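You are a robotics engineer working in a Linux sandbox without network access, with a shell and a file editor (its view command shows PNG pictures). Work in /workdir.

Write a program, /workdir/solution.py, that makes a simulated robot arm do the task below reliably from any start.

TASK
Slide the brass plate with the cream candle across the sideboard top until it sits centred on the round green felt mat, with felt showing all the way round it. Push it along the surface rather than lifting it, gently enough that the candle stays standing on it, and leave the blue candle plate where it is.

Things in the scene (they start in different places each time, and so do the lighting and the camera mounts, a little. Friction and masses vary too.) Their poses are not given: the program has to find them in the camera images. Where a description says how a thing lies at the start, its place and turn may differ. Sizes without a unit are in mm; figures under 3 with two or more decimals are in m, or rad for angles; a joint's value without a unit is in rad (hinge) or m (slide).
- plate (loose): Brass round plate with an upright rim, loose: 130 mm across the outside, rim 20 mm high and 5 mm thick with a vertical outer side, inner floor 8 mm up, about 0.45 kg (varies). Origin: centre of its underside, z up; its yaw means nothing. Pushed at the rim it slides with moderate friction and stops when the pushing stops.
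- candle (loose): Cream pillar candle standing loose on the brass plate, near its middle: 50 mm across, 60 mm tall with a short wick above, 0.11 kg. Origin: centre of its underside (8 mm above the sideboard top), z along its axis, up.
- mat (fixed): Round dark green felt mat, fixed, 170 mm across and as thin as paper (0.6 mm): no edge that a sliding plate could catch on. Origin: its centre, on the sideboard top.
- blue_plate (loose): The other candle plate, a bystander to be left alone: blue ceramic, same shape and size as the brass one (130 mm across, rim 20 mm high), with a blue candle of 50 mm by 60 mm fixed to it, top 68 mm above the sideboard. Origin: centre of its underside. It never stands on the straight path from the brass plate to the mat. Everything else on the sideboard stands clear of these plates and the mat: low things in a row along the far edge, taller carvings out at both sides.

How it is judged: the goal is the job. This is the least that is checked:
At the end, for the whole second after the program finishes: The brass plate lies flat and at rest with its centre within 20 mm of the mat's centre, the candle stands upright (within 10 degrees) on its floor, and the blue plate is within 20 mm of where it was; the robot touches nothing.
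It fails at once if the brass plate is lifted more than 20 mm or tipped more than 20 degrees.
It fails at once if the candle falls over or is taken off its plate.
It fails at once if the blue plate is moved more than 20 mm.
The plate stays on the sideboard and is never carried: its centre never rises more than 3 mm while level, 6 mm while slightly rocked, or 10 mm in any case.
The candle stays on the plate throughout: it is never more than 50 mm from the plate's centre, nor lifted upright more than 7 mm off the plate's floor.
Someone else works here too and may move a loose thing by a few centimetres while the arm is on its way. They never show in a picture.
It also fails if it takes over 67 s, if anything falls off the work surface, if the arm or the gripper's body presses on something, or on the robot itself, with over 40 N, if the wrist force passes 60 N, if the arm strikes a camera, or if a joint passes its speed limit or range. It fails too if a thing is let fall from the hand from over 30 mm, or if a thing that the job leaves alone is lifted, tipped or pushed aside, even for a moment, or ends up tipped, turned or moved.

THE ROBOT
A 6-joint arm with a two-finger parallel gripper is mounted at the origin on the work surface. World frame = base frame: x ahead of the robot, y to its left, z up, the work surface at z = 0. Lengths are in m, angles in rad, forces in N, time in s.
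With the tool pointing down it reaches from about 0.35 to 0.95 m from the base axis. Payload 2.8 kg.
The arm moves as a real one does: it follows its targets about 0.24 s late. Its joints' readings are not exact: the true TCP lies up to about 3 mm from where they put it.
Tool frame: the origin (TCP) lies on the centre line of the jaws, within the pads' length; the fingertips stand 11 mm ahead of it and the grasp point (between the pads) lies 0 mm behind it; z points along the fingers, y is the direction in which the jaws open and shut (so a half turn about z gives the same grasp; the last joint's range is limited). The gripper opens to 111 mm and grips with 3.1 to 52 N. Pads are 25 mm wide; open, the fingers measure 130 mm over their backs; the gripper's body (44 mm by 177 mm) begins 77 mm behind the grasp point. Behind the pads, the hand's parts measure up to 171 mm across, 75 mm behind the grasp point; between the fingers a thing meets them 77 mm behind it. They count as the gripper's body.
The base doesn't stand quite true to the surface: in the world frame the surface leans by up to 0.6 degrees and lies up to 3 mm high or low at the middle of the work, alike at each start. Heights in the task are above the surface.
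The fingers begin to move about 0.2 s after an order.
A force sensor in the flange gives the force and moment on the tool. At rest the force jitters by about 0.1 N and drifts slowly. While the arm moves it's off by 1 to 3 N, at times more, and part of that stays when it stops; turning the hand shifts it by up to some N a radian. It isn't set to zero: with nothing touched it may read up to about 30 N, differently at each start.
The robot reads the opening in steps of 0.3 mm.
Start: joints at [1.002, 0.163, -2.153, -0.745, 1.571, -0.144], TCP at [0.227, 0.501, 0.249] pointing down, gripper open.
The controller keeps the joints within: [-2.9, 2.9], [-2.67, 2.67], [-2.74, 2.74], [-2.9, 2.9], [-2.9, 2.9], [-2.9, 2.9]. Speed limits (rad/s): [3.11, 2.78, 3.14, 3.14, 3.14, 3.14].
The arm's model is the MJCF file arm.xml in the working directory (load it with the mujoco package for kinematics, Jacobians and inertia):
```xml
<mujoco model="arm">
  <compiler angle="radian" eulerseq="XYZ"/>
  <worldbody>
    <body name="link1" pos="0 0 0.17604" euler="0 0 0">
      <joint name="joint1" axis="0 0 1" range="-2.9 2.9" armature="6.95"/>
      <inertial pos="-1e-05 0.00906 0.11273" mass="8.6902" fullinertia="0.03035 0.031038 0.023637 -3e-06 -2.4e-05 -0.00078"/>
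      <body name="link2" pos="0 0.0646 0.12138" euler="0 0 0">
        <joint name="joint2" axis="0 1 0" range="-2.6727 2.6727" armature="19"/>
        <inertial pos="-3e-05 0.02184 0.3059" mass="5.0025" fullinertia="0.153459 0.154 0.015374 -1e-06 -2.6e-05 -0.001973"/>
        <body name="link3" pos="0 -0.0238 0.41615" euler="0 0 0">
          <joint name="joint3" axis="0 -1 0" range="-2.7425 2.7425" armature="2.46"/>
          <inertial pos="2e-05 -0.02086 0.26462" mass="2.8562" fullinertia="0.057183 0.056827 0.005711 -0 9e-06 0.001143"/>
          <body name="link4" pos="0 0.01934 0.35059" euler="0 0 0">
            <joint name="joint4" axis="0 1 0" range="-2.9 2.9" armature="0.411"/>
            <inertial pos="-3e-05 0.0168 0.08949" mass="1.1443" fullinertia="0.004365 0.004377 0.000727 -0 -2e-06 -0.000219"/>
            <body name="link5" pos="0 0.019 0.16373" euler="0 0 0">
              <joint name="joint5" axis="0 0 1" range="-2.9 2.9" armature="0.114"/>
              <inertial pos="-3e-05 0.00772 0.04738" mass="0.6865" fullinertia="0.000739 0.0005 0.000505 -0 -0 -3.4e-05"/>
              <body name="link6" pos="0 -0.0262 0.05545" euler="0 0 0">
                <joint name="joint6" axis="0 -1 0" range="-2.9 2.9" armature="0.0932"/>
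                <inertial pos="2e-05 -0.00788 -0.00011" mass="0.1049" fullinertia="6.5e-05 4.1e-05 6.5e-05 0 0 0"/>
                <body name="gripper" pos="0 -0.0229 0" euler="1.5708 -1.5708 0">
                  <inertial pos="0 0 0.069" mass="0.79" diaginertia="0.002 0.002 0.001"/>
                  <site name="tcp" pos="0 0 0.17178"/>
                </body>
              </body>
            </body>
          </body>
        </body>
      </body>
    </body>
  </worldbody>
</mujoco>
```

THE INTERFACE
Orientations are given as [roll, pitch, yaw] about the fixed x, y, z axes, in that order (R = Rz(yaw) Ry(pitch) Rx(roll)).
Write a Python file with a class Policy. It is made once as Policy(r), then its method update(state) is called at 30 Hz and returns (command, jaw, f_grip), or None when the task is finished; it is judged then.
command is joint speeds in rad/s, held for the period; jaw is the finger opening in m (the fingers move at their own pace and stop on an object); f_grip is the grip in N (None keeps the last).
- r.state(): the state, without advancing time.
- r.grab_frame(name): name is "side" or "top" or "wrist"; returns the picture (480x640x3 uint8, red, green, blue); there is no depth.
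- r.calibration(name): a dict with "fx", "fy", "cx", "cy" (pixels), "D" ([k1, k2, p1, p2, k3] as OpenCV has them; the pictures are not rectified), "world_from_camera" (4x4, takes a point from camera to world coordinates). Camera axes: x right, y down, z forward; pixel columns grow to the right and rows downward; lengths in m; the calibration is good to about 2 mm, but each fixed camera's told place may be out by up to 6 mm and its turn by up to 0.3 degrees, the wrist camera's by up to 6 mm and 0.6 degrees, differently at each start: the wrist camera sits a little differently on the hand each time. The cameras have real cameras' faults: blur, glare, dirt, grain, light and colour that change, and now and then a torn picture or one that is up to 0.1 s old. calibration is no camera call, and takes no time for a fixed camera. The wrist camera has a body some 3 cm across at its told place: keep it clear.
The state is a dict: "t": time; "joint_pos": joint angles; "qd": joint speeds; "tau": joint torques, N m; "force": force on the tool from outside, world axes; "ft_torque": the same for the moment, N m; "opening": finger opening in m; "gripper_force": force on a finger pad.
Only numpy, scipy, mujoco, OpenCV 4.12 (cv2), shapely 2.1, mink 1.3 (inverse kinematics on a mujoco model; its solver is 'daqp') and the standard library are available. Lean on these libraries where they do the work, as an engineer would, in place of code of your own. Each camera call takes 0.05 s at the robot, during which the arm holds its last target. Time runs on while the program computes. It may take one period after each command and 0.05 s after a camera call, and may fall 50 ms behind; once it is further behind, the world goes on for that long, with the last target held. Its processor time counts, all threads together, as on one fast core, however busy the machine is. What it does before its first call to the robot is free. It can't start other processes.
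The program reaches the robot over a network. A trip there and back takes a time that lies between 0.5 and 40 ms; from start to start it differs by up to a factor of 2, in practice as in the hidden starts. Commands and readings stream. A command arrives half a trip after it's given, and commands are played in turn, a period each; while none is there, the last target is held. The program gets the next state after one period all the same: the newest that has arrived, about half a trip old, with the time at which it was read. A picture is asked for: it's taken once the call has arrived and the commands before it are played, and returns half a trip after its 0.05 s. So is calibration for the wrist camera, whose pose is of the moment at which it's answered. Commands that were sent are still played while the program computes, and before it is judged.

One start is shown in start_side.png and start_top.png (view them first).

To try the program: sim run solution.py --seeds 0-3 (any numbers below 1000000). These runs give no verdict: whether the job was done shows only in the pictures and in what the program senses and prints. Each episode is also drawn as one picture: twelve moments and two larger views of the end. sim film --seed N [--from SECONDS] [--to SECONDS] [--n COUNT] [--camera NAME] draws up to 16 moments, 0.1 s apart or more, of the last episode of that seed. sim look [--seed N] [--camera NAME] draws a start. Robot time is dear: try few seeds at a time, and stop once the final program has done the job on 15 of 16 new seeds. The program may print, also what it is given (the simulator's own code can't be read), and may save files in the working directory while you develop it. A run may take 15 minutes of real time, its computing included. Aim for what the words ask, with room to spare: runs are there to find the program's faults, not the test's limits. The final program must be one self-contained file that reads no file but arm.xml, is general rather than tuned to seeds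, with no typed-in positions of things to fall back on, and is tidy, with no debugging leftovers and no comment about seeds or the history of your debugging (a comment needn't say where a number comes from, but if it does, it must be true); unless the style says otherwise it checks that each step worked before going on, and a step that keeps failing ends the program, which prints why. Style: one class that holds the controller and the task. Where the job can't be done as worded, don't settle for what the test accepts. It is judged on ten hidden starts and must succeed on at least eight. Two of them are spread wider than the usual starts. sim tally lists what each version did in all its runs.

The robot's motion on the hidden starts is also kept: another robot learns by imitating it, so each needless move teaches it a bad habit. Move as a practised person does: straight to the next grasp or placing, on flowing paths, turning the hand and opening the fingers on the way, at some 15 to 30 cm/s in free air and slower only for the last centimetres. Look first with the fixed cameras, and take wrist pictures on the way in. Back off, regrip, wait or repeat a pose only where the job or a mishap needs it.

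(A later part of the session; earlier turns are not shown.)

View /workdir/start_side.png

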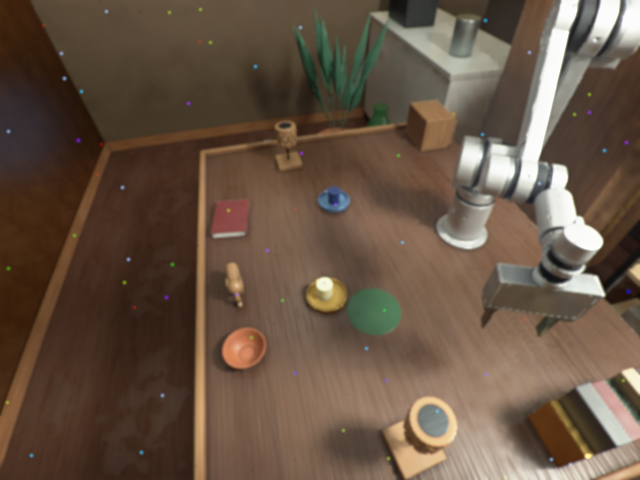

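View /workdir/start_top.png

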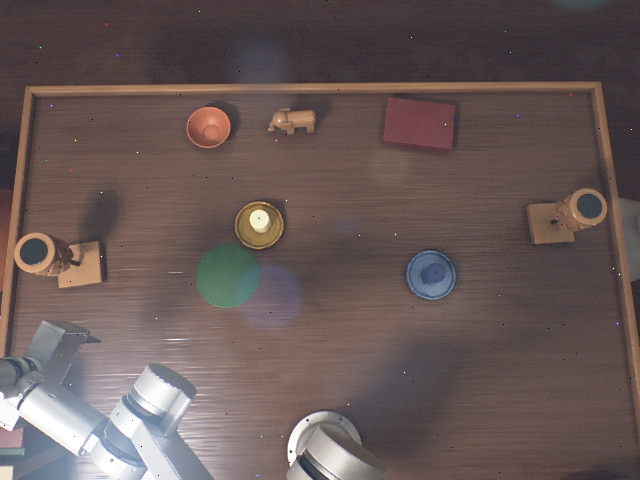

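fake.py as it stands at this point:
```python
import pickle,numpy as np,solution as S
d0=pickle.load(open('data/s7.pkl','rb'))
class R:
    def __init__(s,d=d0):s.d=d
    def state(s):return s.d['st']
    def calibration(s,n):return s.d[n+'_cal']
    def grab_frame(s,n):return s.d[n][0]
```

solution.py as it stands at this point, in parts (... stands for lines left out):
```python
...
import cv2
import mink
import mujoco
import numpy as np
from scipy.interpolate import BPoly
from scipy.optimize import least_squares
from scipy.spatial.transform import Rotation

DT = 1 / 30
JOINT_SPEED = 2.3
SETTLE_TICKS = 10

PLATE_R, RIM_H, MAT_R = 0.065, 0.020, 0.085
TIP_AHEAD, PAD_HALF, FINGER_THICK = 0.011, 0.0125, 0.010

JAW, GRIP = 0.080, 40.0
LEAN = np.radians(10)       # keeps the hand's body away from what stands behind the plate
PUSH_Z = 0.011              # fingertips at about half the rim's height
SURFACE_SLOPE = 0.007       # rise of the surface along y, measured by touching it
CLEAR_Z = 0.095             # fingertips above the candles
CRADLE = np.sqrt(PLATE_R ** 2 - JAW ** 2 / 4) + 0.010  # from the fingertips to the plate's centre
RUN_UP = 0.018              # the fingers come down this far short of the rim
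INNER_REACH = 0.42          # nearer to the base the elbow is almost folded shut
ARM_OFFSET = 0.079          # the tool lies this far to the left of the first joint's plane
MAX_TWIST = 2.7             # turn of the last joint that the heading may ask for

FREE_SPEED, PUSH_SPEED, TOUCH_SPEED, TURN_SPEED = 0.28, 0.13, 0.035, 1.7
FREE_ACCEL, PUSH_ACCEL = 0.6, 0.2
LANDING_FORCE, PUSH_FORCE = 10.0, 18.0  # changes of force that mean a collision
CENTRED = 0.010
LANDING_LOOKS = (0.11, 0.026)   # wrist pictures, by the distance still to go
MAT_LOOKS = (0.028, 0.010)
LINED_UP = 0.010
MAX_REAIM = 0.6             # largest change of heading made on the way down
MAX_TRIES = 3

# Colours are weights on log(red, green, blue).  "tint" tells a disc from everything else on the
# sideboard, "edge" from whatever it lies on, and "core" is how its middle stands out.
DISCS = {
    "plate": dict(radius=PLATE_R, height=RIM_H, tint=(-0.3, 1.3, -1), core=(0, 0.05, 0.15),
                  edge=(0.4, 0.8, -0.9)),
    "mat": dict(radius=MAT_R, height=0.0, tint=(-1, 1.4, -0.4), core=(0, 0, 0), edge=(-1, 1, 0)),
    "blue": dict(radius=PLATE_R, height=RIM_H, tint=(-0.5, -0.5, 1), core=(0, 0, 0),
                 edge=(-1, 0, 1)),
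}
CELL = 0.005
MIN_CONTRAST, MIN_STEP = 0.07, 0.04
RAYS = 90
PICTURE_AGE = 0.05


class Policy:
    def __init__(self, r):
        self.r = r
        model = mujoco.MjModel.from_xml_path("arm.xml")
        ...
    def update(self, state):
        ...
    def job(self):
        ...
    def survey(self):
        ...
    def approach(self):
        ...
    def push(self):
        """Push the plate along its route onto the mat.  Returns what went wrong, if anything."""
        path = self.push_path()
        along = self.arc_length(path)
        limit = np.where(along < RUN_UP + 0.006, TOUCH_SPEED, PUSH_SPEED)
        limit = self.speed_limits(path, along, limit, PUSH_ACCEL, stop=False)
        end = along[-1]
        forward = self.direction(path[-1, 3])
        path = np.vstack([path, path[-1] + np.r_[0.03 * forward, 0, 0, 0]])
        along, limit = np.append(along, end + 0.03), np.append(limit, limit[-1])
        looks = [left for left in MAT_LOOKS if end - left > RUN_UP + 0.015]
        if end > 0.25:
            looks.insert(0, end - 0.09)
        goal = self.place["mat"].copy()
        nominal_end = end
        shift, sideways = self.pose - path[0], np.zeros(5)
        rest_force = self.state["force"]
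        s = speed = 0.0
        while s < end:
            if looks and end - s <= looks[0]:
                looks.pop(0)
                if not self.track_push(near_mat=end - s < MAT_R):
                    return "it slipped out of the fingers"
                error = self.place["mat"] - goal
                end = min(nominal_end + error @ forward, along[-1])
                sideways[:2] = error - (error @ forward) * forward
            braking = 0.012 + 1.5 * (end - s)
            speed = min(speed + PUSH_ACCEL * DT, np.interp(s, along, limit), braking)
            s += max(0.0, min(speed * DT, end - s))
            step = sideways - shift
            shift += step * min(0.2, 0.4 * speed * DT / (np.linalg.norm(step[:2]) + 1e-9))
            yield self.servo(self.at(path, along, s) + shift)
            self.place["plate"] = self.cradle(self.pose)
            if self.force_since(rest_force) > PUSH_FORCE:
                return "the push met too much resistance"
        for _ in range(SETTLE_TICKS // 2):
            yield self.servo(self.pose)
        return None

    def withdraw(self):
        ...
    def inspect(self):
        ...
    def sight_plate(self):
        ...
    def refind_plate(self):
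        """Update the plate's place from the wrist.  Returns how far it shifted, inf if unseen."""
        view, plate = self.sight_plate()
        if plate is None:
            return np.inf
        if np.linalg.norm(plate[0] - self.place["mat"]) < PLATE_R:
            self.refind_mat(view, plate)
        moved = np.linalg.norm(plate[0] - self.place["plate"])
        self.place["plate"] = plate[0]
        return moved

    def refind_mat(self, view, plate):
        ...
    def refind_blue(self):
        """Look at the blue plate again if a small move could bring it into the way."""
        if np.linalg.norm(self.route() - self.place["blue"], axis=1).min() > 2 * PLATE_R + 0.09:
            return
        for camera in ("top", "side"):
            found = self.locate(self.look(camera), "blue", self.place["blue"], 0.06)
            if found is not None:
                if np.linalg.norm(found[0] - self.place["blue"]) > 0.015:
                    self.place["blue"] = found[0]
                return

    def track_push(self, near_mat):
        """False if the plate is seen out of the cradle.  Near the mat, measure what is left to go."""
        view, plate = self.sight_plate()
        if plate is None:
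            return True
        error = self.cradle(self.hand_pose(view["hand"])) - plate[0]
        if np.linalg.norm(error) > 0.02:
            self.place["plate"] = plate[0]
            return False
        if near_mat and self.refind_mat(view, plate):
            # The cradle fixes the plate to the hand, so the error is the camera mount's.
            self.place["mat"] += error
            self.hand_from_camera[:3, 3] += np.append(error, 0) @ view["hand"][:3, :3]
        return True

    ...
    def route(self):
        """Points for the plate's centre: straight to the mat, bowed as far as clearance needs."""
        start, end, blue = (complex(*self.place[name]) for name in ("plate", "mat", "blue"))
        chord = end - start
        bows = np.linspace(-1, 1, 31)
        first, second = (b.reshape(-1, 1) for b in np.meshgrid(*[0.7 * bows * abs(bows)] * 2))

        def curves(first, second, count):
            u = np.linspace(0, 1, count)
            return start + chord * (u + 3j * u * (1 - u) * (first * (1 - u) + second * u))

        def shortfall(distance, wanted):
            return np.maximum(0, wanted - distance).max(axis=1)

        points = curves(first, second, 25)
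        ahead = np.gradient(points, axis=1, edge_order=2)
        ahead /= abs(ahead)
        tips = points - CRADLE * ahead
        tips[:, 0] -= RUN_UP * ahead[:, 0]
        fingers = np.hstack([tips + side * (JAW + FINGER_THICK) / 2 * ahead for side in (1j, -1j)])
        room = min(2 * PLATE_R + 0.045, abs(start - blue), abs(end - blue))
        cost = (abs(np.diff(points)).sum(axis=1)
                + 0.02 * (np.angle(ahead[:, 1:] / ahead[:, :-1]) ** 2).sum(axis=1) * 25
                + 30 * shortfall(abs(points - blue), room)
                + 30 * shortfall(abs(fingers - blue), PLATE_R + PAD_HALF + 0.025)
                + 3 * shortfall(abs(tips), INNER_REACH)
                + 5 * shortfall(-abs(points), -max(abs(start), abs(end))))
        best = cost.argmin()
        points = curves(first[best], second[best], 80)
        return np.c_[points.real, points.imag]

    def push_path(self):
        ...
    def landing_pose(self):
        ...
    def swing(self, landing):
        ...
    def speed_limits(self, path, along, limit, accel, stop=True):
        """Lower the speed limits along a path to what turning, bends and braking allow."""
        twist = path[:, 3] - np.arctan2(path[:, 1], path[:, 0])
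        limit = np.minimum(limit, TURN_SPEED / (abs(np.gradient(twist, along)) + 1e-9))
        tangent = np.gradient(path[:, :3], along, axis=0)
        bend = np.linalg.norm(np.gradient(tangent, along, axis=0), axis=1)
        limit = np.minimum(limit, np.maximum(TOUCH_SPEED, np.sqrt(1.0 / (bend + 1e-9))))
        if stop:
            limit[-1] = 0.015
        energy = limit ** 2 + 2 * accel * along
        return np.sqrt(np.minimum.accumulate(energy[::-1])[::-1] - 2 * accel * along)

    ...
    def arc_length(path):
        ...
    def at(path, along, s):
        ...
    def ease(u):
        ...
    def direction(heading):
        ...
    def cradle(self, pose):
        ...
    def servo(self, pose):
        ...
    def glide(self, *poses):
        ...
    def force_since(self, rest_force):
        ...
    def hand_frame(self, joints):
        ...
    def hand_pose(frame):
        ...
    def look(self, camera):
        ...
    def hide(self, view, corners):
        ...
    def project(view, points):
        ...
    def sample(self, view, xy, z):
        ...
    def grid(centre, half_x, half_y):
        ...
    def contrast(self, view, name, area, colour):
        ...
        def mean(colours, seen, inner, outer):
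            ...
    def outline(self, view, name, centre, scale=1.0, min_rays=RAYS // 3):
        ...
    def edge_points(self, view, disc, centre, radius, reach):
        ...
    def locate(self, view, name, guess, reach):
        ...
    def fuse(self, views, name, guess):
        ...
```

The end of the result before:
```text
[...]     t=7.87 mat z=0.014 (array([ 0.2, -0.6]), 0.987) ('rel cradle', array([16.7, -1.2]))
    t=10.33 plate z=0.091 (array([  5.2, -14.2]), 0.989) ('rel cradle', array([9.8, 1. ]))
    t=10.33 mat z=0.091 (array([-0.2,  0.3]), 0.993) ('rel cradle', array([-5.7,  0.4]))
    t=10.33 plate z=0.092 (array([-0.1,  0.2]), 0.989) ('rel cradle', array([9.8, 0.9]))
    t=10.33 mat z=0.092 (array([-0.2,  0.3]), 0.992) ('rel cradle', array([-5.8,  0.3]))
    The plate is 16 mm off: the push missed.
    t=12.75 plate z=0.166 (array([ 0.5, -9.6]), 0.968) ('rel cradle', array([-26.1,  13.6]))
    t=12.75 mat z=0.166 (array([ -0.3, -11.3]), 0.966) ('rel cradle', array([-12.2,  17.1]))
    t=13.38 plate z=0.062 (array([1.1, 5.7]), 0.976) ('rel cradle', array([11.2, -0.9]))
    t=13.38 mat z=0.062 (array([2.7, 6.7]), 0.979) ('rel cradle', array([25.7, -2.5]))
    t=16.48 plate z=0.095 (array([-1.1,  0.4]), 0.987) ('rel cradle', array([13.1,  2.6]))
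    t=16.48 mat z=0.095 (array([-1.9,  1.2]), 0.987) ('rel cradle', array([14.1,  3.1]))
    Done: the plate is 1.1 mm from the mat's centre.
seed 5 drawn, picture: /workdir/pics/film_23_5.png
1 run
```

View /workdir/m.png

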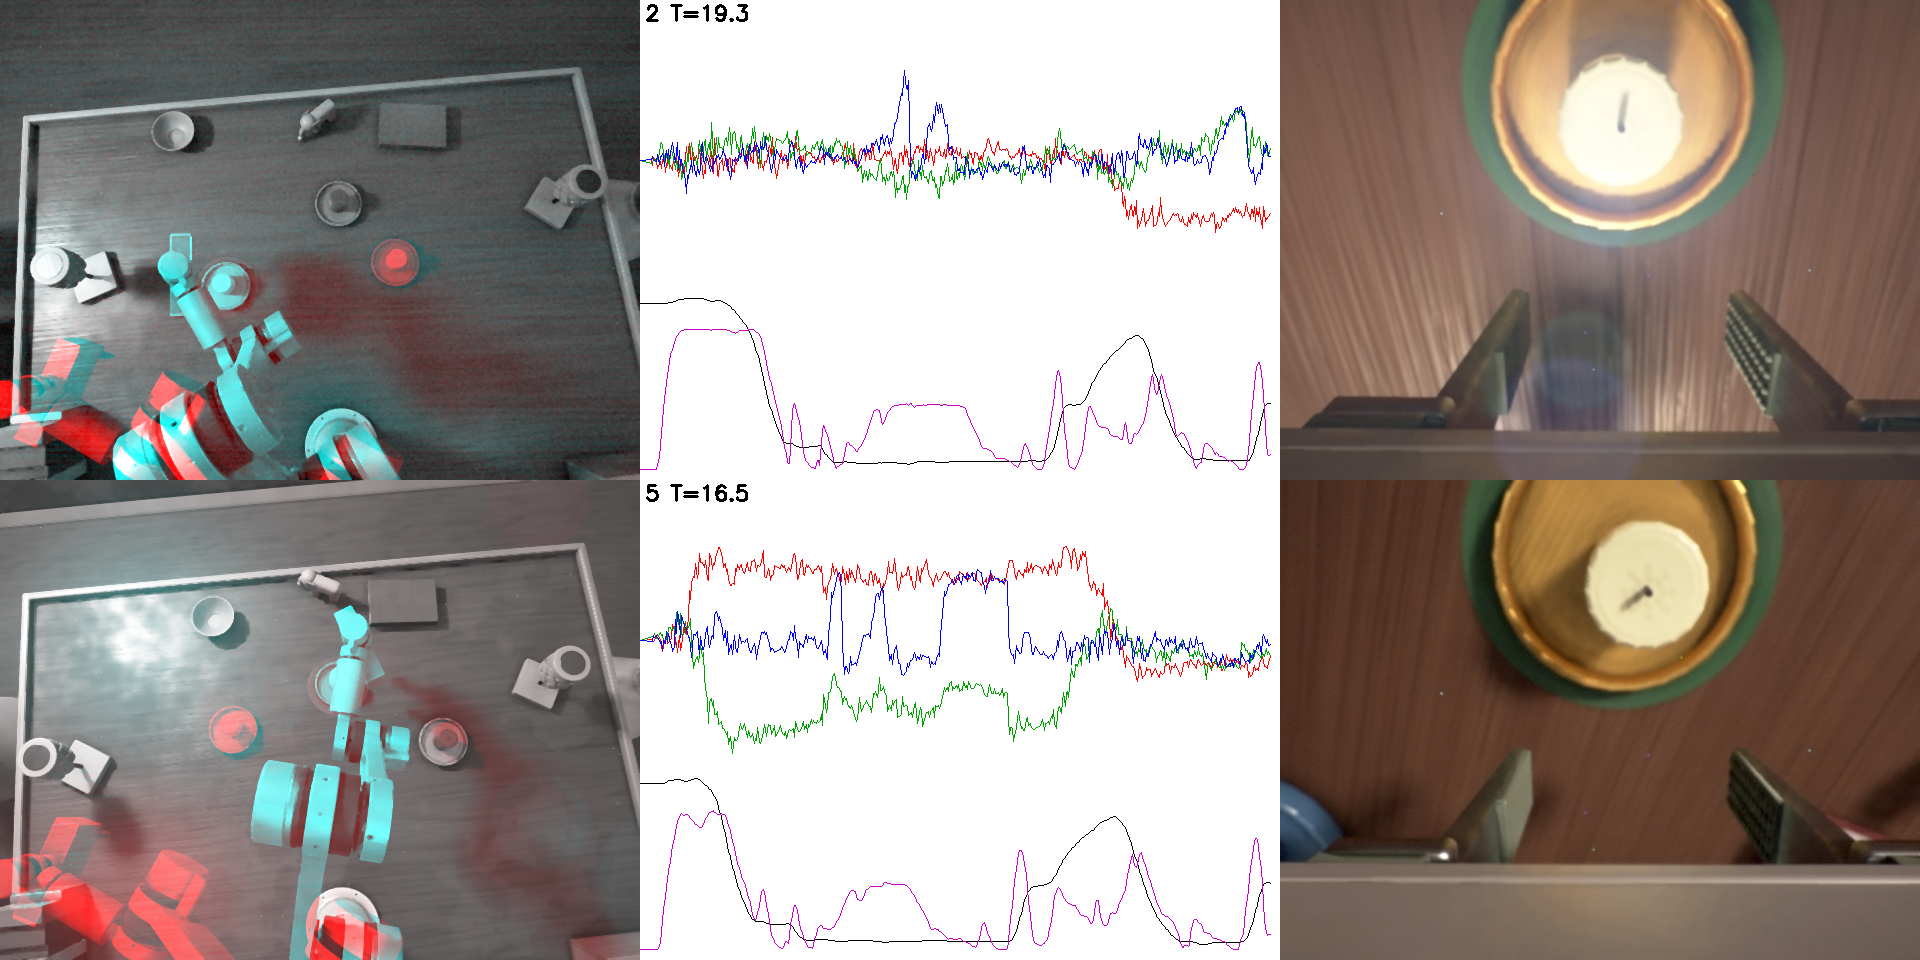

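```bash
cd /workdir; python - <<'E'
s=open('solution.py').read()
a=s.index("DT = 1 / 30");b=s.index("# Colours are")
s=s[:a]+'''DT = 1 / 30
JOINT_SPEED = 2.3
SETTLE_TICKS = 10               # the arm follows its target late
TIP_AHEAD, PAD_HALF, FINGER_THICK = 0.011, 0.0125, 0.010
ARM_OFFSET = 0.079              # the tool lies this far to the left of the first joint's plane
INNER_REACH = 0.42              # nearer to the base the elbow is almost folded shut
MAX_TWIST = 2.7                 # turn of the last joint that a heading may ask for
SURFACE_SLOPE = 0.007           # rise of the surface along y, measured by touching it

PLATE_R, RIM_H, MAT_R = 0.065, 0.020, 0.085

JAW, GRIP = 0.080, 40.0
CRADLE = np.sqrt(PLATE_R ** 2 - JAW ** 2 / 4) + 0.010  # from the fingertips to the plate's centre
LEAN = np.radians(10)           # keeps the hand's body away from what stands behind the plate
PUSH_Z = 0.011                  # fingertips at about half the rim's height
CLEAR_Z = 0.095                 # fingertips above the candles
RUN_UP = 0.018                  # the fingers come down this far short of the rim
BLUE_GAP = 0.045                # room left between the two plates in passing

FREE_SPEED, PUSH_SPEED, TOUCH_SPEED, TURN_SPEED = 0.28, 0.13, 0.035, 1.7
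FREE_ACCEL, PUSH_ACCEL, BEND_ACCEL = 0.6, 0.2, 1.0
LANDING_FORCE, PUSH_FORCE = 10.0, 18.0  # changes of force that mean a collision

LANDING_LOOKS = (0.11, 0.026)   # wrist pictures on the way down, by the distance still to go
MAT_LOOKS = (0.028, 0.010)      # and towards the end of the push
MAX_REAIM = 0.6                 # largest change of heading made on the way down
LINED_UP = CENTRED = 0.010
MAX_TRIES = 3

'''+s[b:]
def rep(a,b):
    global s
    assert s.count(a)==1,a
    s=s.replace(a,b)
rep("2 * PLATE_R + 0.045","2 * PLATE_R + BLUE_GAP")
rep("2 * PLATE_R + 0.09:","2 * (PLATE_R + BLUE_GAP):")
rep("np.sqrt(1.0 / (bend","np.sqrt(BEND_ACCEL / (bend")
rep("+ 0.02 * (np.angle(ahead[:, 1:] / ahead[:, :-1]) ** 2).sum(axis=1) * 25","+ 0.5 * (np.angle(ahead[:, 1:] / ahead[:, :-1]) ** 2).sum(axis=1)")
rep("        cost = (abs(np.diff","        # Length, bending, and coming too near the blue plate, the base or the outlying ornaments.\n        cost = (abs(np.diff")
rep("        self.place[\"plate\"] = plate[0]\n        return moved","        if moved > 2 * LINED_UP:\n            print(f\"The plate lies {moved * 1000:.0f} mm from where it was expected.\")\n        self.place[\"plate\"] = plate[0]\n        return moved")
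rep("PICTURE_AGE = 0.05","PICTURE_AGE = 0.05              # of a wrist picture, against the joint readings that follow it")
rep("        path = np.vstack([path, path[-1]","        # The path runs on a little, in case the mat turns out to lie further off.\n        path = np.vstack([path, path[-1]")
open('solution.py','w').write(s)
E
cat solution.py; awk 'length>100' solution.py; python t5.py
```

```text
"""Slide the brass candle plate onto the felt mat.

The two half-open fingers form a cradle behind the plate's rim, so the plate centres itself
between them and follows the hand.  The fixed cameras find the plates and the mat.  The wrist
camera, which rides ahead of the fingers, finds the plate again on the way down and measures
the plate against the mat near the end of the push.

A hand pose is [x, y, z, heading, lean]: the point midway between the fingertips, the direction
the wrist camera's side of the hand faces, and how far the top of the hand leans that way.
"""
import cv2
import mink
import mujoco
import numpy as np
from scipy.interpolate import BPoly
from scipy.optimize import least_squares
from scipy.spatial.transform import Rotation

DT = 1 / 30
JOINT_SPEED = 2.3
SETTLE_TICKS = 10               # the arm follows its target late
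TIP_AHEAD, PAD_HALF, FINGER_THICK = 0.011, 0.0125, 0.010
ARM_OFFSET = 0.079              # the tool lies this far to the left of the first joint's plane
INNER_REACH = 0.42              # nearer to the base the elbow is almost folded shut
MAX_TWIST = 2.7                 # turn of the last joint that a heading may ask for
SURFACE_SLOPE = 0.007           # rise of the surface along y, measured by touching it

PLATE_R, RIM_H, MAT_R = 0.065, 0.020, 0.085

JAW, GRIP = 0.080, 40.0
CRADLE = np.sqrt(PLATE_R ** 2 - JAW ** 2 / 4) + 0.010  # from the fingertips to the plate's centre
LEAN = np.radians(10)           # keeps the hand's body away from what stands behind the plate
PUSH_Z = 0.011                  # fingertips at about half the rim's height
CLEAR_Z = 0.095                 # fingertips above the candles
RUN_UP = 0.018                  # the fingers come down this far short of the rim
BLUE_GAP = 0.045                # room left between the two plates in passing

FREE_SPEED, PUSH_SPEED, TOUCH_SPEED, TURN_SPEED = 0.28, 0.13, 0.035, 1.7
FREE_ACCEL, PUSH_ACCEL, BEND_ACCEL = 0.6, 0.2, 1.0
LANDING_FORCE, PUSH_FORCE = 10.0, 18.0  # changes of force that mean a collision

LANDING_LOOKS = (0.11, 0.026)   # wrist pictures on the way down, by the distance still to go
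MAT_LOOKS = (0.028, 0.010)      # and towards the end of the push
MAX_REAIM = 0.6                 # largest change of heading made on the way down
LINED_UP = CENTRED = 0.010
MAX_TRIES = 3

# Colours are weights on log(red, green, blue).  "tint" tells a disc from everything else on the
# sideboard, "edge" from whatever it lies on, and "core" is how its middle stands out.
DISCS = {
    "plate": dict(radius=PLATE_R, height=RIM_H, tint=(-0.3, 1.3, -1), core=(0, 0.05, 0.15),
                  edge=(0.4, 0.8, -0.9)),
    "mat": dict(radius=MAT_R, height=0.0, tint=(-1, 1.4, -0.4), core=(0, 0, 0), edge=(-1, 1, 0)),
    "blue": dict(radius=PLATE_R, height=RIM_H, tint=(-0.5, -0.5, 1), core=(0, 0, 0),
                 edge=(-1, 0, 1)),
}
CELL = 0.005
MIN_CONTRAST, MIN_STEP = 0.07, 0.04
RAYS = 90
PICTURE_AGE = 0.05              # of a wrist picture, against the joint readings that follow it


class Policy:
    def __init__(self, r):
        self.r = r
        model = mujoco.MjModel.from_xml_path("arm.xml")
        self.target = mink.Configuration(model)
        self.measured = mink.Configuration(model)
        self.task = mink.FrameTask("tcp", "site", position_cost=1.0, orientation_cost=0.03)
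        self.limits = [
            mink.ConfigurationLimit(model, min_distance_from_limits=0.04),
            mink.VelocityLimit(model, {model.joint(i).name: JOINT_SPEED for i in range(6)})]

        self.state = r.state()
        self.target.update(self.state["joint_pos"])
        self.cameras = {name: r.calibration(name) for name in ("top", "side", "wrist")}
        hand = self.hand_frame(self.state["joint_pos"])
        self.hand_from_camera = np.linalg.inv(hand) @ self.cameras["wrist"]["world_from_camera"]
        self.pose = self.hand_pose(hand)
        self.jaw = self.state["opening"]
        self.place = {}
        self.out_of_reach = False
        self.steps = self.job()

    def update(self, state):
        self.state = state
        command = next(self.steps, None)
        if self.out_of_reach:
            print("Stopped: the arm cannot take the pose that the job needs.")
            return None
        return None if command is None else (command, self.jaw, GRIP)

    # ------------------------------------------------------------------ task

    def job(self):
        if not self.survey():
            print("Stopped: the fixed cameras do not show both plates and the mat.")
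            return
        for _ in range(MAX_TRIES):
            trouble = (yield from self.approach()) or (yield from self.push())
            yield from self.withdraw()
            miss = self.inspect()
            if miss is None:
                print("Stopped: no camera shows the brass plate any more.")
                return
            if miss < CENTRED:
                print(f"Done: the plate is {miss * 1000:.1f} mm from the mat's centre.")
                return
            print(f"The plate is {miss * 1000:.0f} mm off: {trouble or 'the push missed'}.")
        print(f"Stopped: the plate is not centred after {MAX_TRIES} tries.")

    def survey(self):
        """Find both plates and the mat with the fixed cameras."""
        area = self.grid(np.array([0.52, 0.0]), 0.38, 0.62)
        for attempt in range(1, MAX_TRIES + 1):
            views = [self.look("top"), self.look("side")]
            free = np.ones(area.shape[:2], bool)
            for name in ("blue", "mat", "plate"):
                score = np.mean([self.contrast(view, name, area, "tint") for view in views], axis=0)
                score *= free
                peak = area[np.unravel_index(score.argmax(), score.shape)]
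                found = self.fuse(views, name, peak)
                if found is None and attempt == MAX_TRIES:
                    found = peak  # glare may wash out an outline and still leave the colour
                if found is None or score.max() < MIN_CONTRAST:
                    break
                self.place[name] = found
                free &= np.linalg.norm(area - found, axis=2) > MAT_R
            else:
                return True
        return False

    def approach(self):
        """Swing over the plate and come down behind it.  Returns what went wrong, if anything."""
        landing = self.landing_pose()
        path = self.swing(landing)
        along = self.arc_length(path)
        limit = np.minimum(FREE_SPEED, TOUCH_SPEED + 1.8 * (path[:, 2] - landing[2]))
        limit = self.speed_limits(path, along, limit, FREE_ACCEL)
        looks = [along[-1] - left for left in LANDING_LOOKS]
        self.jaw = JAW
        shift, wanted = np.zeros(5), np.zeros(5)
        s = speed = 0.0
        while s < along[-1]:
            if looks and s >= looks[0]:
                looks.pop(0)
                # The fingers go below the rim only once two looks agree and the hand is lined up.
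                for _ in range(MAX_TRIES + 1):
                    moved = self.refind_plate()
                    if not looks:
                        self.refind_blue()
                    wanted = self.landing_pose() - landing
                    if abs(wanted[3]) > MAX_REAIM:
                        return "it has to be pushed from another side"
                    if looks or max(moved, np.linalg.norm((wanted - shift)[:2])) < LINED_UP:
                        break
                    yield from self.glide(self.at(path, along, s) + wanted)
                    shift, speed = wanted.copy(), 0.0
                else:
                    return "the wrist camera did not show it at rest"
                rest_force = self.state["force"]
            speed = min(speed + FREE_ACCEL * DT, np.interp(s, along, limit))
            s += speed * DT
            step = wanted - shift
            shift += step * min(0.15, 0.12 * DT / (np.linalg.norm(step[:2]) + 1e-9),
                                0.5 * DT / (abs(step[3]) + 1e-9))
            yield self.servo(self.at(path, along, s) + shift)
            if not looks and self.force_since(rest_force) > LANDING_FORCE:
                return "a finger came down on something"
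        return None

    def push(self):
        """Push the plate along its route onto the mat.  Returns what went wrong, if anything."""
        path = self.push_path()
        along = self.arc_length(path)
        limit = np.where(along < RUN_UP + 0.006, TOUCH_SPEED, PUSH_SPEED)
        limit = self.speed_limits(path, along, limit, PUSH_ACCEL, stop=False)
        end = along[-1]
        forward = self.direction(path[-1, 3])
        # The path runs on a little, in case the mat turns out to lie further off.
        path = np.vstack([path, path[-1] + np.r_[0.03 * forward, 0, 0, 0]])
        along, limit = np.append(along, end + 0.03), np.append(limit, limit[-1])
        looks = [left for left in MAT_LOOKS if end - left > RUN_UP + 0.015]
        if end > 0.25:
            looks.insert(0, end - 0.09)
        goal = self.place["mat"].copy()
        nominal_end = end
        shift, sideways = self.pose - path[0], np.zeros(5)
        rest_force = self.state["force"]
        s = speed = 0.0
        while s < end:
            if looks and end - s <= looks[0]:
                looks.pop(0)
                if not self.track_push(near_mat=end - s < MAT_R):
                    return "it slipped out of the fingers"
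                error = self.place["mat"] - goal
                end = min(nominal_end + error @ forward, along[-1])
                sideways[:2] = error - (error @ forward) * forward
            braking = 0.012 + 1.5 * (end - s)
            speed = min(speed + PUSH_ACCEL * DT, np.interp(s, along, limit), braking)
            s += max(0.0, min(speed * DT, end - s))
            step = sideways - shift
            shift += step * min(0.2, 0.4 * speed * DT / (np.linalg.norm(step[:2]) + 1e-9))
            yield self.servo(self.at(path, along, s) + shift)
            self.place["plate"] = self.cradle(self.pose)
            if self.force_since(rest_force) > PUSH_FORCE:
                return "the push met too much resistance"
        for _ in range(SETTLE_TICKS // 2):
            yield self.servo(self.pose)
        return None

    def withdraw(self):
        """Ease back off the rim and rise clear of the candle."""
        here = np.r_[self.hand_pose(self.hand_frame(self.state["joint_pos"]))[:3], self.pose[3:]]
        back = np.r_[-0.016 * self.direction(here[3]), 0, 0, 0]
        up = np.array([0, 0, max(0.0, CLEAR_Z - here[2]), 0, 0])
        yield from self.glide(here + back, here + back + 0.3 * up, here + 0.5 * back + up)

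    def inspect(self):
        """How far the plate lies from the mat's centre, or None if unseen.  A miss is confirmed."""
        miss = None
        for _ in range(2):
            if np.isfinite(self.refind_plate()):
                miss = np.linalg.norm(self.place["mat"] - self.place["plate"])
                if miss < CENTRED:
                    break
        if miss is not None:
            return miss
        for camera in ("top", "side"):
            found = self.locate(self.look(camera), "plate", self.place["plate"], 0.10)
            if found is not None:
                self.place["plate"] = found[0]
                return np.linalg.norm(self.place["mat"] - found[0])
        return None

    def sight_plate(self):
        """A wrist picture and the plate's centre and scale in it; a bad picture is taken again."""
        for _ in range(2):
            view = self.look("wrist")
            plate = self.locate(view, "plate", self.place["plate"], 0.07)
            if plate is not None:
                break
        return view, plate

    def refind_plate(self):
        """Update the plate's place from the wrist.  Returns how far it shifted, inf if unseen."""
        view, plate = self.sight_plate()
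        if plate is None:
            return np.inf
        if np.linalg.norm(plate[0] - self.place["mat"]) < PLATE_R:
            self.refind_mat(view, plate)
        moved = np.linalg.norm(plate[0] - self.place["plate"])
        if moved > 2 * LINED_UP:
            print(f"The plate lies {moved * 1000:.0f} mm from where it was expected.")
        self.place["plate"] = plate[0]
        return moved

    def refind_mat(self, view, plate):
        """Update the mat's place from the felt that shows round the plate, if enough of it does."""
        centre, scale = plate
        rim = centre + (PLATE_R * scale + 0.001) * self.direction(np.linspace(0, 2 * np.pi, 36)).T
        self.hide(view, np.c_[rim, np.full(len(rim), RIM_H)])
        height = view["world_from_camera"][2, 3]
        scale = height / (RIM_H + (height - RIM_H) / scale)
        found = self.outline(view, "mat", self.place["mat"], scale, min_rays=12)
        if found is not None:
            self.place["mat"] = found[0]
        return found is not None

    def refind_blue(self):
        """Look at the blue plate again if a small move could bring it into the way."""
        if np.linalg.norm(self.route() - self.place["blue"], axis=1).min() > 2 * (PLATE_R + BLUE_GAP):
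            return
        for camera in ("top", "side"):
            found = self.locate(self.look(camera), "blue", self.place["blue"], 0.06)
            if found is not None:
                if np.linalg.norm(found[0] - self.place["blue"]) > 0.015:
                    self.place["blue"] = found[0]
                return

    def track_push(self, near_mat):
        """False if the plate is seen out of the cradle.  Near the mat, measure what is left to go."""
        view, plate = self.sight_plate()
        if plate is None:
            return True
        error = self.cradle(self.hand_pose(view["hand"])) - plate[0]
        if np.linalg.norm(error) > 0.02:
            self.place["plate"] = plate[0]
            return False
        if near_mat and self.refind_mat(view, plate):
            # The cradle fixes the plate to the hand, so the error is the camera mount's.
            self.place["mat"] += error
            self.hand_from_camera[:3, 3] += np.append(error, 0) @ view["hand"][:3, :3]
        return True

    # -------------------------------------------------------------- planning

    def route(self):
        """Points for the plate's centre: straight to the mat, bowed as far as clearance needs."""
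        start, end, blue = (complex(*self.place[name]) for name in ("plate", "mat", "blue"))
        chord = end - start
        bows = np.linspace(-1, 1, 31)
        first, second = (b.reshape(-1, 1) for b in np.meshgrid(*[0.7 * bows * abs(bows)] * 2))

        def curves(first, second, count):
            u = np.linspace(0, 1, count)
            return start + chord * (u + 3j * u * (1 - u) * (first * (1 - u) + second * u))

        def shortfall(distance, wanted):
            return np.maximum(0, wanted - distance).max(axis=1)

        points = curves(first, second, 25)
        ahead = np.gradient(points, axis=1, edge_order=2)
        ahead /= abs(ahead)
        tips = points - CRADLE * ahead
        tips[:, 0] -= RUN_UP * ahead[:, 0]
        fingers = np.hstack([tips + side * (JAW + FINGER_THICK) / 2 * ahead for side in (1j, -1j)])
        room = min(2 * PLATE_R + BLUE_GAP, abs(start - blue), abs(end - blue))
        # Length, bending, and coming too near the blue plate, the base or the outlying ornaments.
        cost = (abs(np.diff(points)).sum(axis=1)
                + 0.5 * (np.angle(ahead[:, 1:] / ahead[:, :-1]) ** 2).sum(axis=1)
                + 30 * shortfall(abs(points - blue), room)
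                + 30 * shortfall(abs(fingers - blue), PLATE_R + PAD_HALF + 0.025)
                + 3 * shortfall(abs(tips), INNER_REACH)
                + 5 * shortfall(-abs(points), -max(abs(start), abs(end))))
        best = cost.argmin()
        points = curves(first[best], second[best], 80)
        return np.c_[points.real, points.imag]

    def push_path(self):
        """Hand poses from the landing behind the plate to the end of the push."""
        route = self.route()
        ahead = np.gradient(route, axis=0, edge_order=2)
        heading = np.unwrap(np.arctan2(ahead[:, 1], ahead[:, 0]))
        outward = np.arctan2(route[:, 1], route[:, 0]) - ARM_OFFSET / np.linalg.norm(route, axis=1)
        heading -= 2 * np.pi * np.round((heading[0] - outward[0]) / (2 * np.pi))
        heading = np.clip(heading, outward - MAX_TWIST, outward + MAX_TWIST)
        ahead = self.direction(heading).T
        run_up = route[0] - np.linspace(RUN_UP, 0, 10, endpoint=False)[:, None] * ahead[0]
        tips = np.vstack([run_up - CRADLE * ahead[0], route - CRADLE * ahead])
        heading = np.r_[np.full(len(run_up), heading[0]), heading]
        return np.c_[tips, PUSH_Z + SURFACE_SLOPE * tips[:, 1], heading, np.full(len(tips), LEAN)]

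    def landing_pose(self):
        return self.push_path()[0]

    def swing(self, landing):
        """One curve that stays high until it is over the plate, then sinks along the fingers."""
        start, end = self.pose[:3], landing[:3]
        axis = np.r_[np.tan(LEAN) * self.direction(landing[3]), 1.0]
        above = end + max(start[2], 0.2) * axis
        middle = (start + above) / 2
        middle[2] = above[2]
        reach = np.linalg.norm(middle[:2])
        middle[:2] *= 1 + 2.4 * max(0.0, INNER_REACH - reach) / reach
        controls = np.array([start, middle, above, end + 0.16 * axis, end])
        points = BPoly(controls[:, None], [0, 1])(np.linspace(0, 1, 200))
        along = self.arc_length(points)
        turned = self.ease(along / (along[-1] - 0.13))
        return np.c_[points, self.pose[3:] + turned[:, None] * (landing[3:] - self.pose[3:])]

    def speed_limits(self, path, along, limit, accel, stop=True):
        """Lower the speed limits along a path to what turning, bends and braking allow."""
        twist = path[:, 3] - np.arctan2(path[:, 1], path[:, 0])
        limit = np.minimum(limit, TURN_SPEED / (abs(np.gradient(twist, along)) + 1e-9))
        tangent = np.gradient(path[:, :3], along, axis=0)
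        bend = np.linalg.norm(np.gradient(tangent, along, axis=0), axis=1)
        limit = np.minimum(limit, np.maximum(TOUCH_SPEED, np.sqrt(BEND_ACCEL / (bend + 1e-9))))
        if stop:
            limit[-1] = 0.015
        energy = limit ** 2 + 2 * accel * along
        return np.sqrt(np.minimum.accumulate(energy[::-1])[::-1] - 2 * accel * along)

    @staticmethod
    def arc_length(path):
        return np.r_[0, np.cumsum(np.linalg.norm(np.diff(path[:, :3], axis=0), axis=1))]

    @staticmethod
    def at(path, along, s):
        return np.array([np.interp(s, along, column) for column in path.T])

    @staticmethod
    def ease(u):
        u = np.clip(u, 0, 1)
        return u * u * (3 - 2 * u)

    @staticmethod
    def direction(heading):
        return np.array([np.cos(heading), np.sin(heading)])

    def cradle(self, pose):
        """Where the centre of a plate that touches both fingers lies."""
        return pose[:2] + CRADLE * self.direction(pose[3])

    # ---------------------------------------------------------------- motion

    def servo(self, pose):
        """Joint speeds that bring the arm's target to a hand pose within one period."""
        self.pose = pose
        turn = Rotation.from_euler("xyz", [np.pi, pose[4], pose[3]]).as_matrix()
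        self.task.set_target(mink.SE3.from_rotation_and_translation(
            mink.SO3.from_matrix(turn), pose[:3] - TIP_AHEAD * turn[:, 2]))
        speeds = mink.solve_ik(self.target, [self.task], DT, "daqp", 1e-6, limits=self.limits)
        self.target.integrate_inplace(speeds, DT)
        error = self.task.compute_error(self.target)
        self.out_of_reach = np.linalg.norm(error[:3]) > 0.01 or np.linalg.norm(error[3:]) > 0.25
        return speeds

    def glide(self, *poses):
        """A short smooth move to the last pose, drawn towards the others, then let the arm settle."""
        controls = np.array([self.pose, *poses])
        change = abs(poses[-1] - self.pose)
        seconds = 0.2 + max(np.linalg.norm(change[:3]) / 0.15, change[3] / 1.0)
        curve = BPoly(controls[:, None], [0, 1])
        for u in np.linspace(0, 1, int(seconds / DT) + 1)[1:]:
            yield self.servo(curve(self.ease(u)))
        for _ in range(SETTLE_TICKS):
            yield self.servo(self.pose)

    def force_since(self, rest_force):
        return np.linalg.norm(self.state["force"] - rest_force)

    def hand_frame(self, joints):
        self.measured.update(joints)
        return self.measured.get_transform_frame_to_world("tcp", "site").as_matrix()

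    @staticmethod
    def hand_pose(frame):
        _, lean, heading = Rotation.from_matrix(frame[:3, :3]).as_euler("xyz")
        return np.r_[frame[:3, 3] + TIP_AHEAD * frame[:3, 2], heading, lean]

    # ---------------------------------------------------------------- vision

    def look(self, camera):
        """A picture with its calibration and a mask of the pixels that the hand does not hide."""
        image = cv2.medianBlur(self.r.grab_frame(camera), 3)
        view = dict(self.cameras[camera], image=image, mask=np.ones(image.shape[:2], np.uint8))
        if camera == "wrist":
            state = self.r.state()
            hand = self.hand_frame(state["joint_pos"] - PICTURE_AGE * state["qd"])
            view.update(world_from_camera=hand @ self.hand_from_camera, hand=hand)
            gap = state["opening"] / 2 - 0.005
            parts = [([-0.018, 0.018], [side * gap, side * (gap + 0.022)], [-0.075, 0.013])
                     for side in (1, -1)] + [([-0.022, 0.028], [-0.09, 0.09], [-0.12, -0.075])]
            for part in parts:
                corners = np.array(np.meshgrid(*part)).reshape(3, -1).T
                self.hide(view, corners @ hand[:3, :3].T + hand[:3, 3])
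        return view

    def hide(self, view, corners):
        """Mask out the pixels behind a convex body."""
        pixels = self.project(view, corners).astype(np.int32)
        cv2.fillConvexPoly(view["mask"], cv2.convexHull(pixels), 0)

    @staticmethod
    def project(view, points):
        """Pixels of world points (OpenCV's lens model, quicker than projectPoints on a grid)."""
        frame = view["world_from_camera"]
        local = (points - frame[:3, 3]) @ frame[:3, :3]
        depth = np.maximum(local[..., 2], 1e-3)
        x, y = local[..., 0] / depth, local[..., 1] / depth
        k1, k2, p1, p2, k3 = view["D"]
        rr = np.minimum(x * x + y * y, 2.0)
        scale = 1 + rr * (k1 + rr * (k2 + rr * k3))
        u = x * scale + 2 * p1 * x * y + p2 * (rr + 2 * x * x)
        v = y * scale + 2 * p2 * x * y + p1 * (rr + 2 * y * y)
        return np.stack([view["fx"] * u + view["cx"], view["fy"] * v + view["cy"]], axis=-1)

    def sample(self, view, xy, z):
        """Log colours at a 2-D array of world points, and which of the points are in sight."""
        points = np.dstack([xy, np.broadcast_to(z, xy.shape[:2])])
        pixels = self.project(view, points).astype(np.float32)
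        colours = cv2.remap(view["image"], pixels, None, cv2.INTER_LINEAR).astype(np.float32)
        seen = cv2.remap(view["mask"], pixels, None, cv2.INTER_NEAREST).astype(np.float32)
        return np.log(colours + 25), seen

    @staticmethod
    def grid(centre, half_x, half_y):
        axes = [np.arange(-round(half / CELL), round(half / CELL) + 1) * CELL
                for half in (half_x, half_y)]
        return centre + np.dstack(np.meshgrid(*axes, indexing="ij"))

    def contrast(self, view, name, area, colour):
        """For each cell of a grid, how much it looks like the centre of the named disc."""
        disc = DISCS[name]
        radius = disc["radius"]
        distance = np.linalg.norm(self.grid(0.0, radius + 0.02, radius + 0.02), axis=2)

        def mean(colours, seen, inner, outer):
            ring = ((distance >= inner) & (distance < outer)).astype(np.float32)
            sums = cv2.filter2D(np.dstack([colours * seen[..., None], seen]), -1, ring / ring.sum(),
                                borderType=cv2.BORDER_CONSTANT)
            return sums[..., :3] / np.maximum(sums[..., 3:], 1e-3), sums[..., 3]

        low = self.sample(view, area, disc["height"] / 2)
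        inside, inside_seen = mean(*low, 0.033, radius - 0.003)
        around, around_seen = mean(*low, radius + 0.003, radius + 0.022)
        score = (inside - around) @ disc[colour]
        if any(disc["core"]):
            core, core_seen = mean(*self.sample(view, area, 0.05), 0, 0.02)
            score += (core - around) @ disc["core"] * np.minimum(1, 2 * core_seen)
        return score * (np.minimum(inside_seen, around_seen) > 0.2)

    def outline(self, view, name, centre, scale=1.0, min_rays=RAYS // 3):
        """Fit a circle to a disc's edge near a guess.  Returns centre and apparent scale, or None."""
        disc = DISCS[name]
        radius = expected = disc["radius"] * scale
        for reach, loss in ((0.016, "soft_l1"), (0.006, "cauchy")):
            normals, edges = self.edge_points(view, disc, centre, radius, reach)
            if len(edges) < min_rays:
                return None
            rows = np.vstack([np.c_[normals, np.ones(len(edges))], [0, 0, 1]])
            wanted = np.append(edges, expected - radius) * 1000
            fit = least_squares(lambda x: rows @ x - wanted, np.zeros(3), lambda x: rows,
                                loss=loss, ftol=1e-4)
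            centre, radius = centre + fit.x[:2] / 1000, radius + fit.x[2] / 1000
        agreeing = (abs(fit.fun[:-1]) < 2.5).sum()
        if agreeing < max(min_rays, 0.55 * len(edges)) or abs(radius / expected - 1) > 0.13:
            return None
        return centre, radius / disc["radius"]

    def edge_points(self, view, disc, centre, radius, reach):
        """Along rays out of a circle: their directions, and how far beyond it the edge lies."""
        eye = view["world_from_camera"][:3, 3]
        pitch = 0.0005 if eye[2] < 0.4 else 0.001
        step_filter = np.array([[0.3, 0.7, 1, 1, 0.7, 0, -0.7, -1, -1, -0.7, -0.3]]) / 3.7
        count = round(reach / pitch) + 6
        offsets = pitch * np.arange(-count, count + 1)
        normals = self.direction(np.linspace(0, 2 * np.pi, 3 * RAYS, endpoint=False)).T
        wall_in_sight = normals @ (eye[:2] - centre) > radius
        colours, seen = self.sample(view, centre + normals[:, None] * (radius + offsets)[:, None],
                                    np.where(wall_in_sight, 0.0, disc["height"])[:, None])
        profiles = (colours @ disc["edge"]).reshape(RAYS, 3, -1).mean(axis=1)
        steps = cv2.filter2D(profiles, -1, step_filter)
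        seen = cv2.erode(seen.reshape(RAYS, 3, -1).min(axis=1), np.ones((1, 13)), borderValue=0)
        peaks = steps * seen * (steps >= cv2.dilate(steps, np.ones((1, 3))))
        used = peaks.max(axis=1) > MIN_STEP
        strong = peaks > 0.6 * peaks.max(axis=1, keepdims=True)
        outermost = np.where(strong, offsets, -np.inf).max(axis=1)
        return normals[1::3][used], outermost[used]

    def locate(self, view, name, guess, reach):
        """Centre and apparent scale of a disc within reach of a guess, or None."""
        half = reach + DISCS[name]["radius"] + 0.02
        area = self.grid(guess, half, half)
        score = self.contrast(view, name, area, "edge")
        score *= np.linalg.norm(area - guess, axis=2) < reach
        if score.max() < MIN_CONTRAST:
            return None
        return self.outline(view, name, area[np.unravel_index(score.argmax(), score.shape)])

    def fuse(self, views, name, guess):
        """A disc's centre from the top and side pictures, or None; the top one counts for more."""
        fits = [(self.outline(view, name, guess), weight) for view, weight in zip(views, (2, 1))]
        fits = [(fit[0], weight) for fit, weight in fits if fit is not None]
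        if not fits:
            return None
        centres, weights = zip(*fits)
        if np.linalg.norm(centres[0] - centres[-1]) > 0.03:
            return None
        return np.average(centres, axis=0, weights=weights)
        if np.linalg.norm(self.route() - self.place["blue"], axis=1).min() > 2 * (PLATE_R + BLUE_GAP):
        """False if the plate is seen out of the cradle.  Near the mat, measure what is left to go."""
        """A short smooth move to the last pose, drawn towards the others, then let the arm settle."""
        """Fit a circle to a disc's edge near a guess.  Returns centre and apparent scale, or None."""
seed tA tP vmax amax q3 q6 ikerr blue end lowoff 0.0016479000000018118
[13.     2.467  3.2    0.649  4.449  2.153  1.137  0.108  0.159  0.    10.833]
[116.5     3.708   5.211   1.312   7.733   2.456   2.076   0.209   0.284   0.     13.866]
[220.      5.033   7.3     1.956  23.276   2.703   2.735   0.856   0.548   0.     18.364]
[220.  92.  50. 195. 195.  54. 164. 195. 135. 169. 170.]
[ 13.  34.  17. 108. 110. 124. 176. 108. 164.  13. 115.]
```

```bash
cd /workdir; cat > t8.py <<'E'
from fake import *
np.set_printoptions(precision=3,suppress=True,linewidth=170)
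class K(S.Policy):
    def refind_plate(s):return 0.
    def refind_blue(s):pass
    def track_push(s,near_mat):return True
rng=np.random.default_rng(0);slots=np.array([[.45,.28],[.635,0],[.445,-.28]]);n=0;bad=0
while n<300:
    a,b,c=slots[rng.permutation(3)];pl=dict(plate=a+rng.uniform(-1,1,2)*[.16,.19],mat=b+rng.uniform(-1,1,2)*[.04,.07],blue=c+rng.uniform(-1,1,2)*[.07,.08])
    D=lambda x,y:np.linalg.norm(pl[x]-pl[y]);d=pl['mat']-pl['plate'];t=np.clip((pl['blue']-pl['plate'])@d/(d@d),0,1);gap=np.linalg.norm(pl['plate']+t*d-pl['blue'])
    if min(D('plate','mat'),D('plate','blue'),D('mat','blue'))<.155 or gap<.05 or np.linalg.norm(pl['plate'])<.36:continue
    n+=1;p=K(R());p.place=dict(pl);X=[];ph=[];oor=False
    for k,g in enumerate((p.approach,p.push,p.withdraw)):
        for v in g():p.state=dict(p.state,joint_pos=p.target.q.copy());X.append(p.pose.copy());ph.append(k);oor|=p.out_of_reach
    X=np.array(X);ph=np.array(ph);Y=X[ph==1];C=np.array([p.cradle(x) for x in Y])[16:]
    cl=np.linalg.norm(C-pl['blue'],axis=1).min()-.13
    F=np.vstack([Y[:,:2]+s*.045*p.direction(Y[:,3]+np.pi/2).T for s in(1,-1)]);fc=np.linalg.norm(F-pl['blue'],axis=1).min()-.078
    if oor or cl<.022 or fc<.015:bad+=1;print(pl,oor,round(cl,3),round(fc,3),round(gap,3),np.linalg.norm(Y[:,:2],axis=1).min().round(3))
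print(bad,n)
E
python t8.py
```

```text
0 300
```

```bash
cd /workdir; python - <<'E'
s=open('solution.py').read()
def rep(a,b):
    global s
    assert s.count(a)==1,a
    s=s.replace(a,b)
rep('''        if np.linalg.norm(self.route() - self.place["blue"], axis=1).min() > 2 * (PLATE_R + BLUE_GAP):
''','''        nearest = np.linalg.norm(self.route() - self.place["blue"], axis=1).min()
        if nearest > 2 * (PLATE_R + BLUE_GAP):
''')
rep("Near the mat, measure what is left to go.","Near the mat, measure the mat too.")
rep("drawn towards the others, then let the arm settle.","drawn towards the others; then the arm settles.")
rep("near a guess.  Returns centre and apparent scale, or None.","near a guess: its centre and apparent scale, or None.")
rep('''            gap = state["opening"]''','''            # Generous boxes round the two fingers and the gripper's body, in the tool frame.
            gap = state["opening"]''')
open('solution.py','w').write(s)
E
sim run solution.py --seeds 1000-1007
```

```text
seed 1000: ran (13.33 s, 0.12 s of it while the program computed)
  peaks (forces smoothed over 0.04 s; joint_speed as a share of its limit): {'wrist_N': 3.58, 'joint_speed': 0.32}
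  printed:
    Done: the plate is 0.9 mm from the mat's centre.
seed 1001: ran (12.13 s, 0.12 s of it while the program computed)
  peaks (forces smoothed over 0.04 s; joint_speed as a share of its limit): {'wrist_N': 2.2, 'joint_speed': 0.54}
  printed:
    Done: the plate is 1.1 mm from the mat's centre.
seed 1002: ran (12.74 s, 0.13 s of it while the program computed)
  peaks (forces smoothed over 0.04 s; joint_speed as a share of its limit): {'wrist_N': 2.83, 'joint_speed': 0.25}
  printed:
    Done: the plate is 1.4 mm from the mat's centre.
seed 1003: ran (11.14 s, 0.12 s of it while the program computed)
  peaks (forces smoothed over 0.04 s; joint_speed as a share of its limit): {'wrist_N': 2.31, 'joint_speed': 0.35}
  printed:
    Done: the plate is 1.2 mm from the mat's centre.
seed 1004: ran (11.55 s, 0.12 s of it while the program computed)
  peaks (forces smoothed over 0.04 s; joint_speed as a share of its limit): {'wrist_N': 4.82, 'joint_speed': 0.35}
  printed:
    Done: the plate is 1.8 mm from the mat's centre.
seed 1005: ran (11.77 s, 0.13 s of it while the program computed)
  peaks (forces smoothed over 0.04 s; joint_speed as a share of its limit): {'wrist_N': 3.34, 'joint_speed': 0.5}
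  printed:
    Done: the plate is 1.2 mm from the mat's centre.
seed 1006: ran (9.67 s, 0.14 s of it while the program computed)
  peaks (forces smoothed over 0.04 s; joint_speed as a share of its limit): {'wrist_N': 3.23, 'joint_speed': 0.46}
  printed:
    Done: the plate is 0.8 mm from the mat's centre.
seed 1007: ran (9.95 s, 0.12 s of it while the program computed)
  peaks (forces smoothed over 0.04 s; joint_speed as a share of its limit): {'wrist_N': 7.03, 'joint_speed': 0.47}
  printed:
    Done: the plate is 1.7 mm from the mat's centre.
seed 1000 drawn, picture: /workdir/pics/film_31_1000.png
seed 1001 drawn, picture: /workdir/pics/film_31_1001.png
seed 1002 drawn, picture: /workdir/pics/film_31_1002.png
seed 1003 drawn, picture: /workdir/pics/film_31_1003.png
seed 1004 drawn, picture: /workdir/pics/film_31_1004.png
seed 1005 drawn, picture: /workdir/pics/film_31_1005.png
seed 1006 drawn, picture: /workdir/pics/film_31_1006.png
seed 1007 drawn, picture: /workdir/pics/film_31_1007.png
8 run
```

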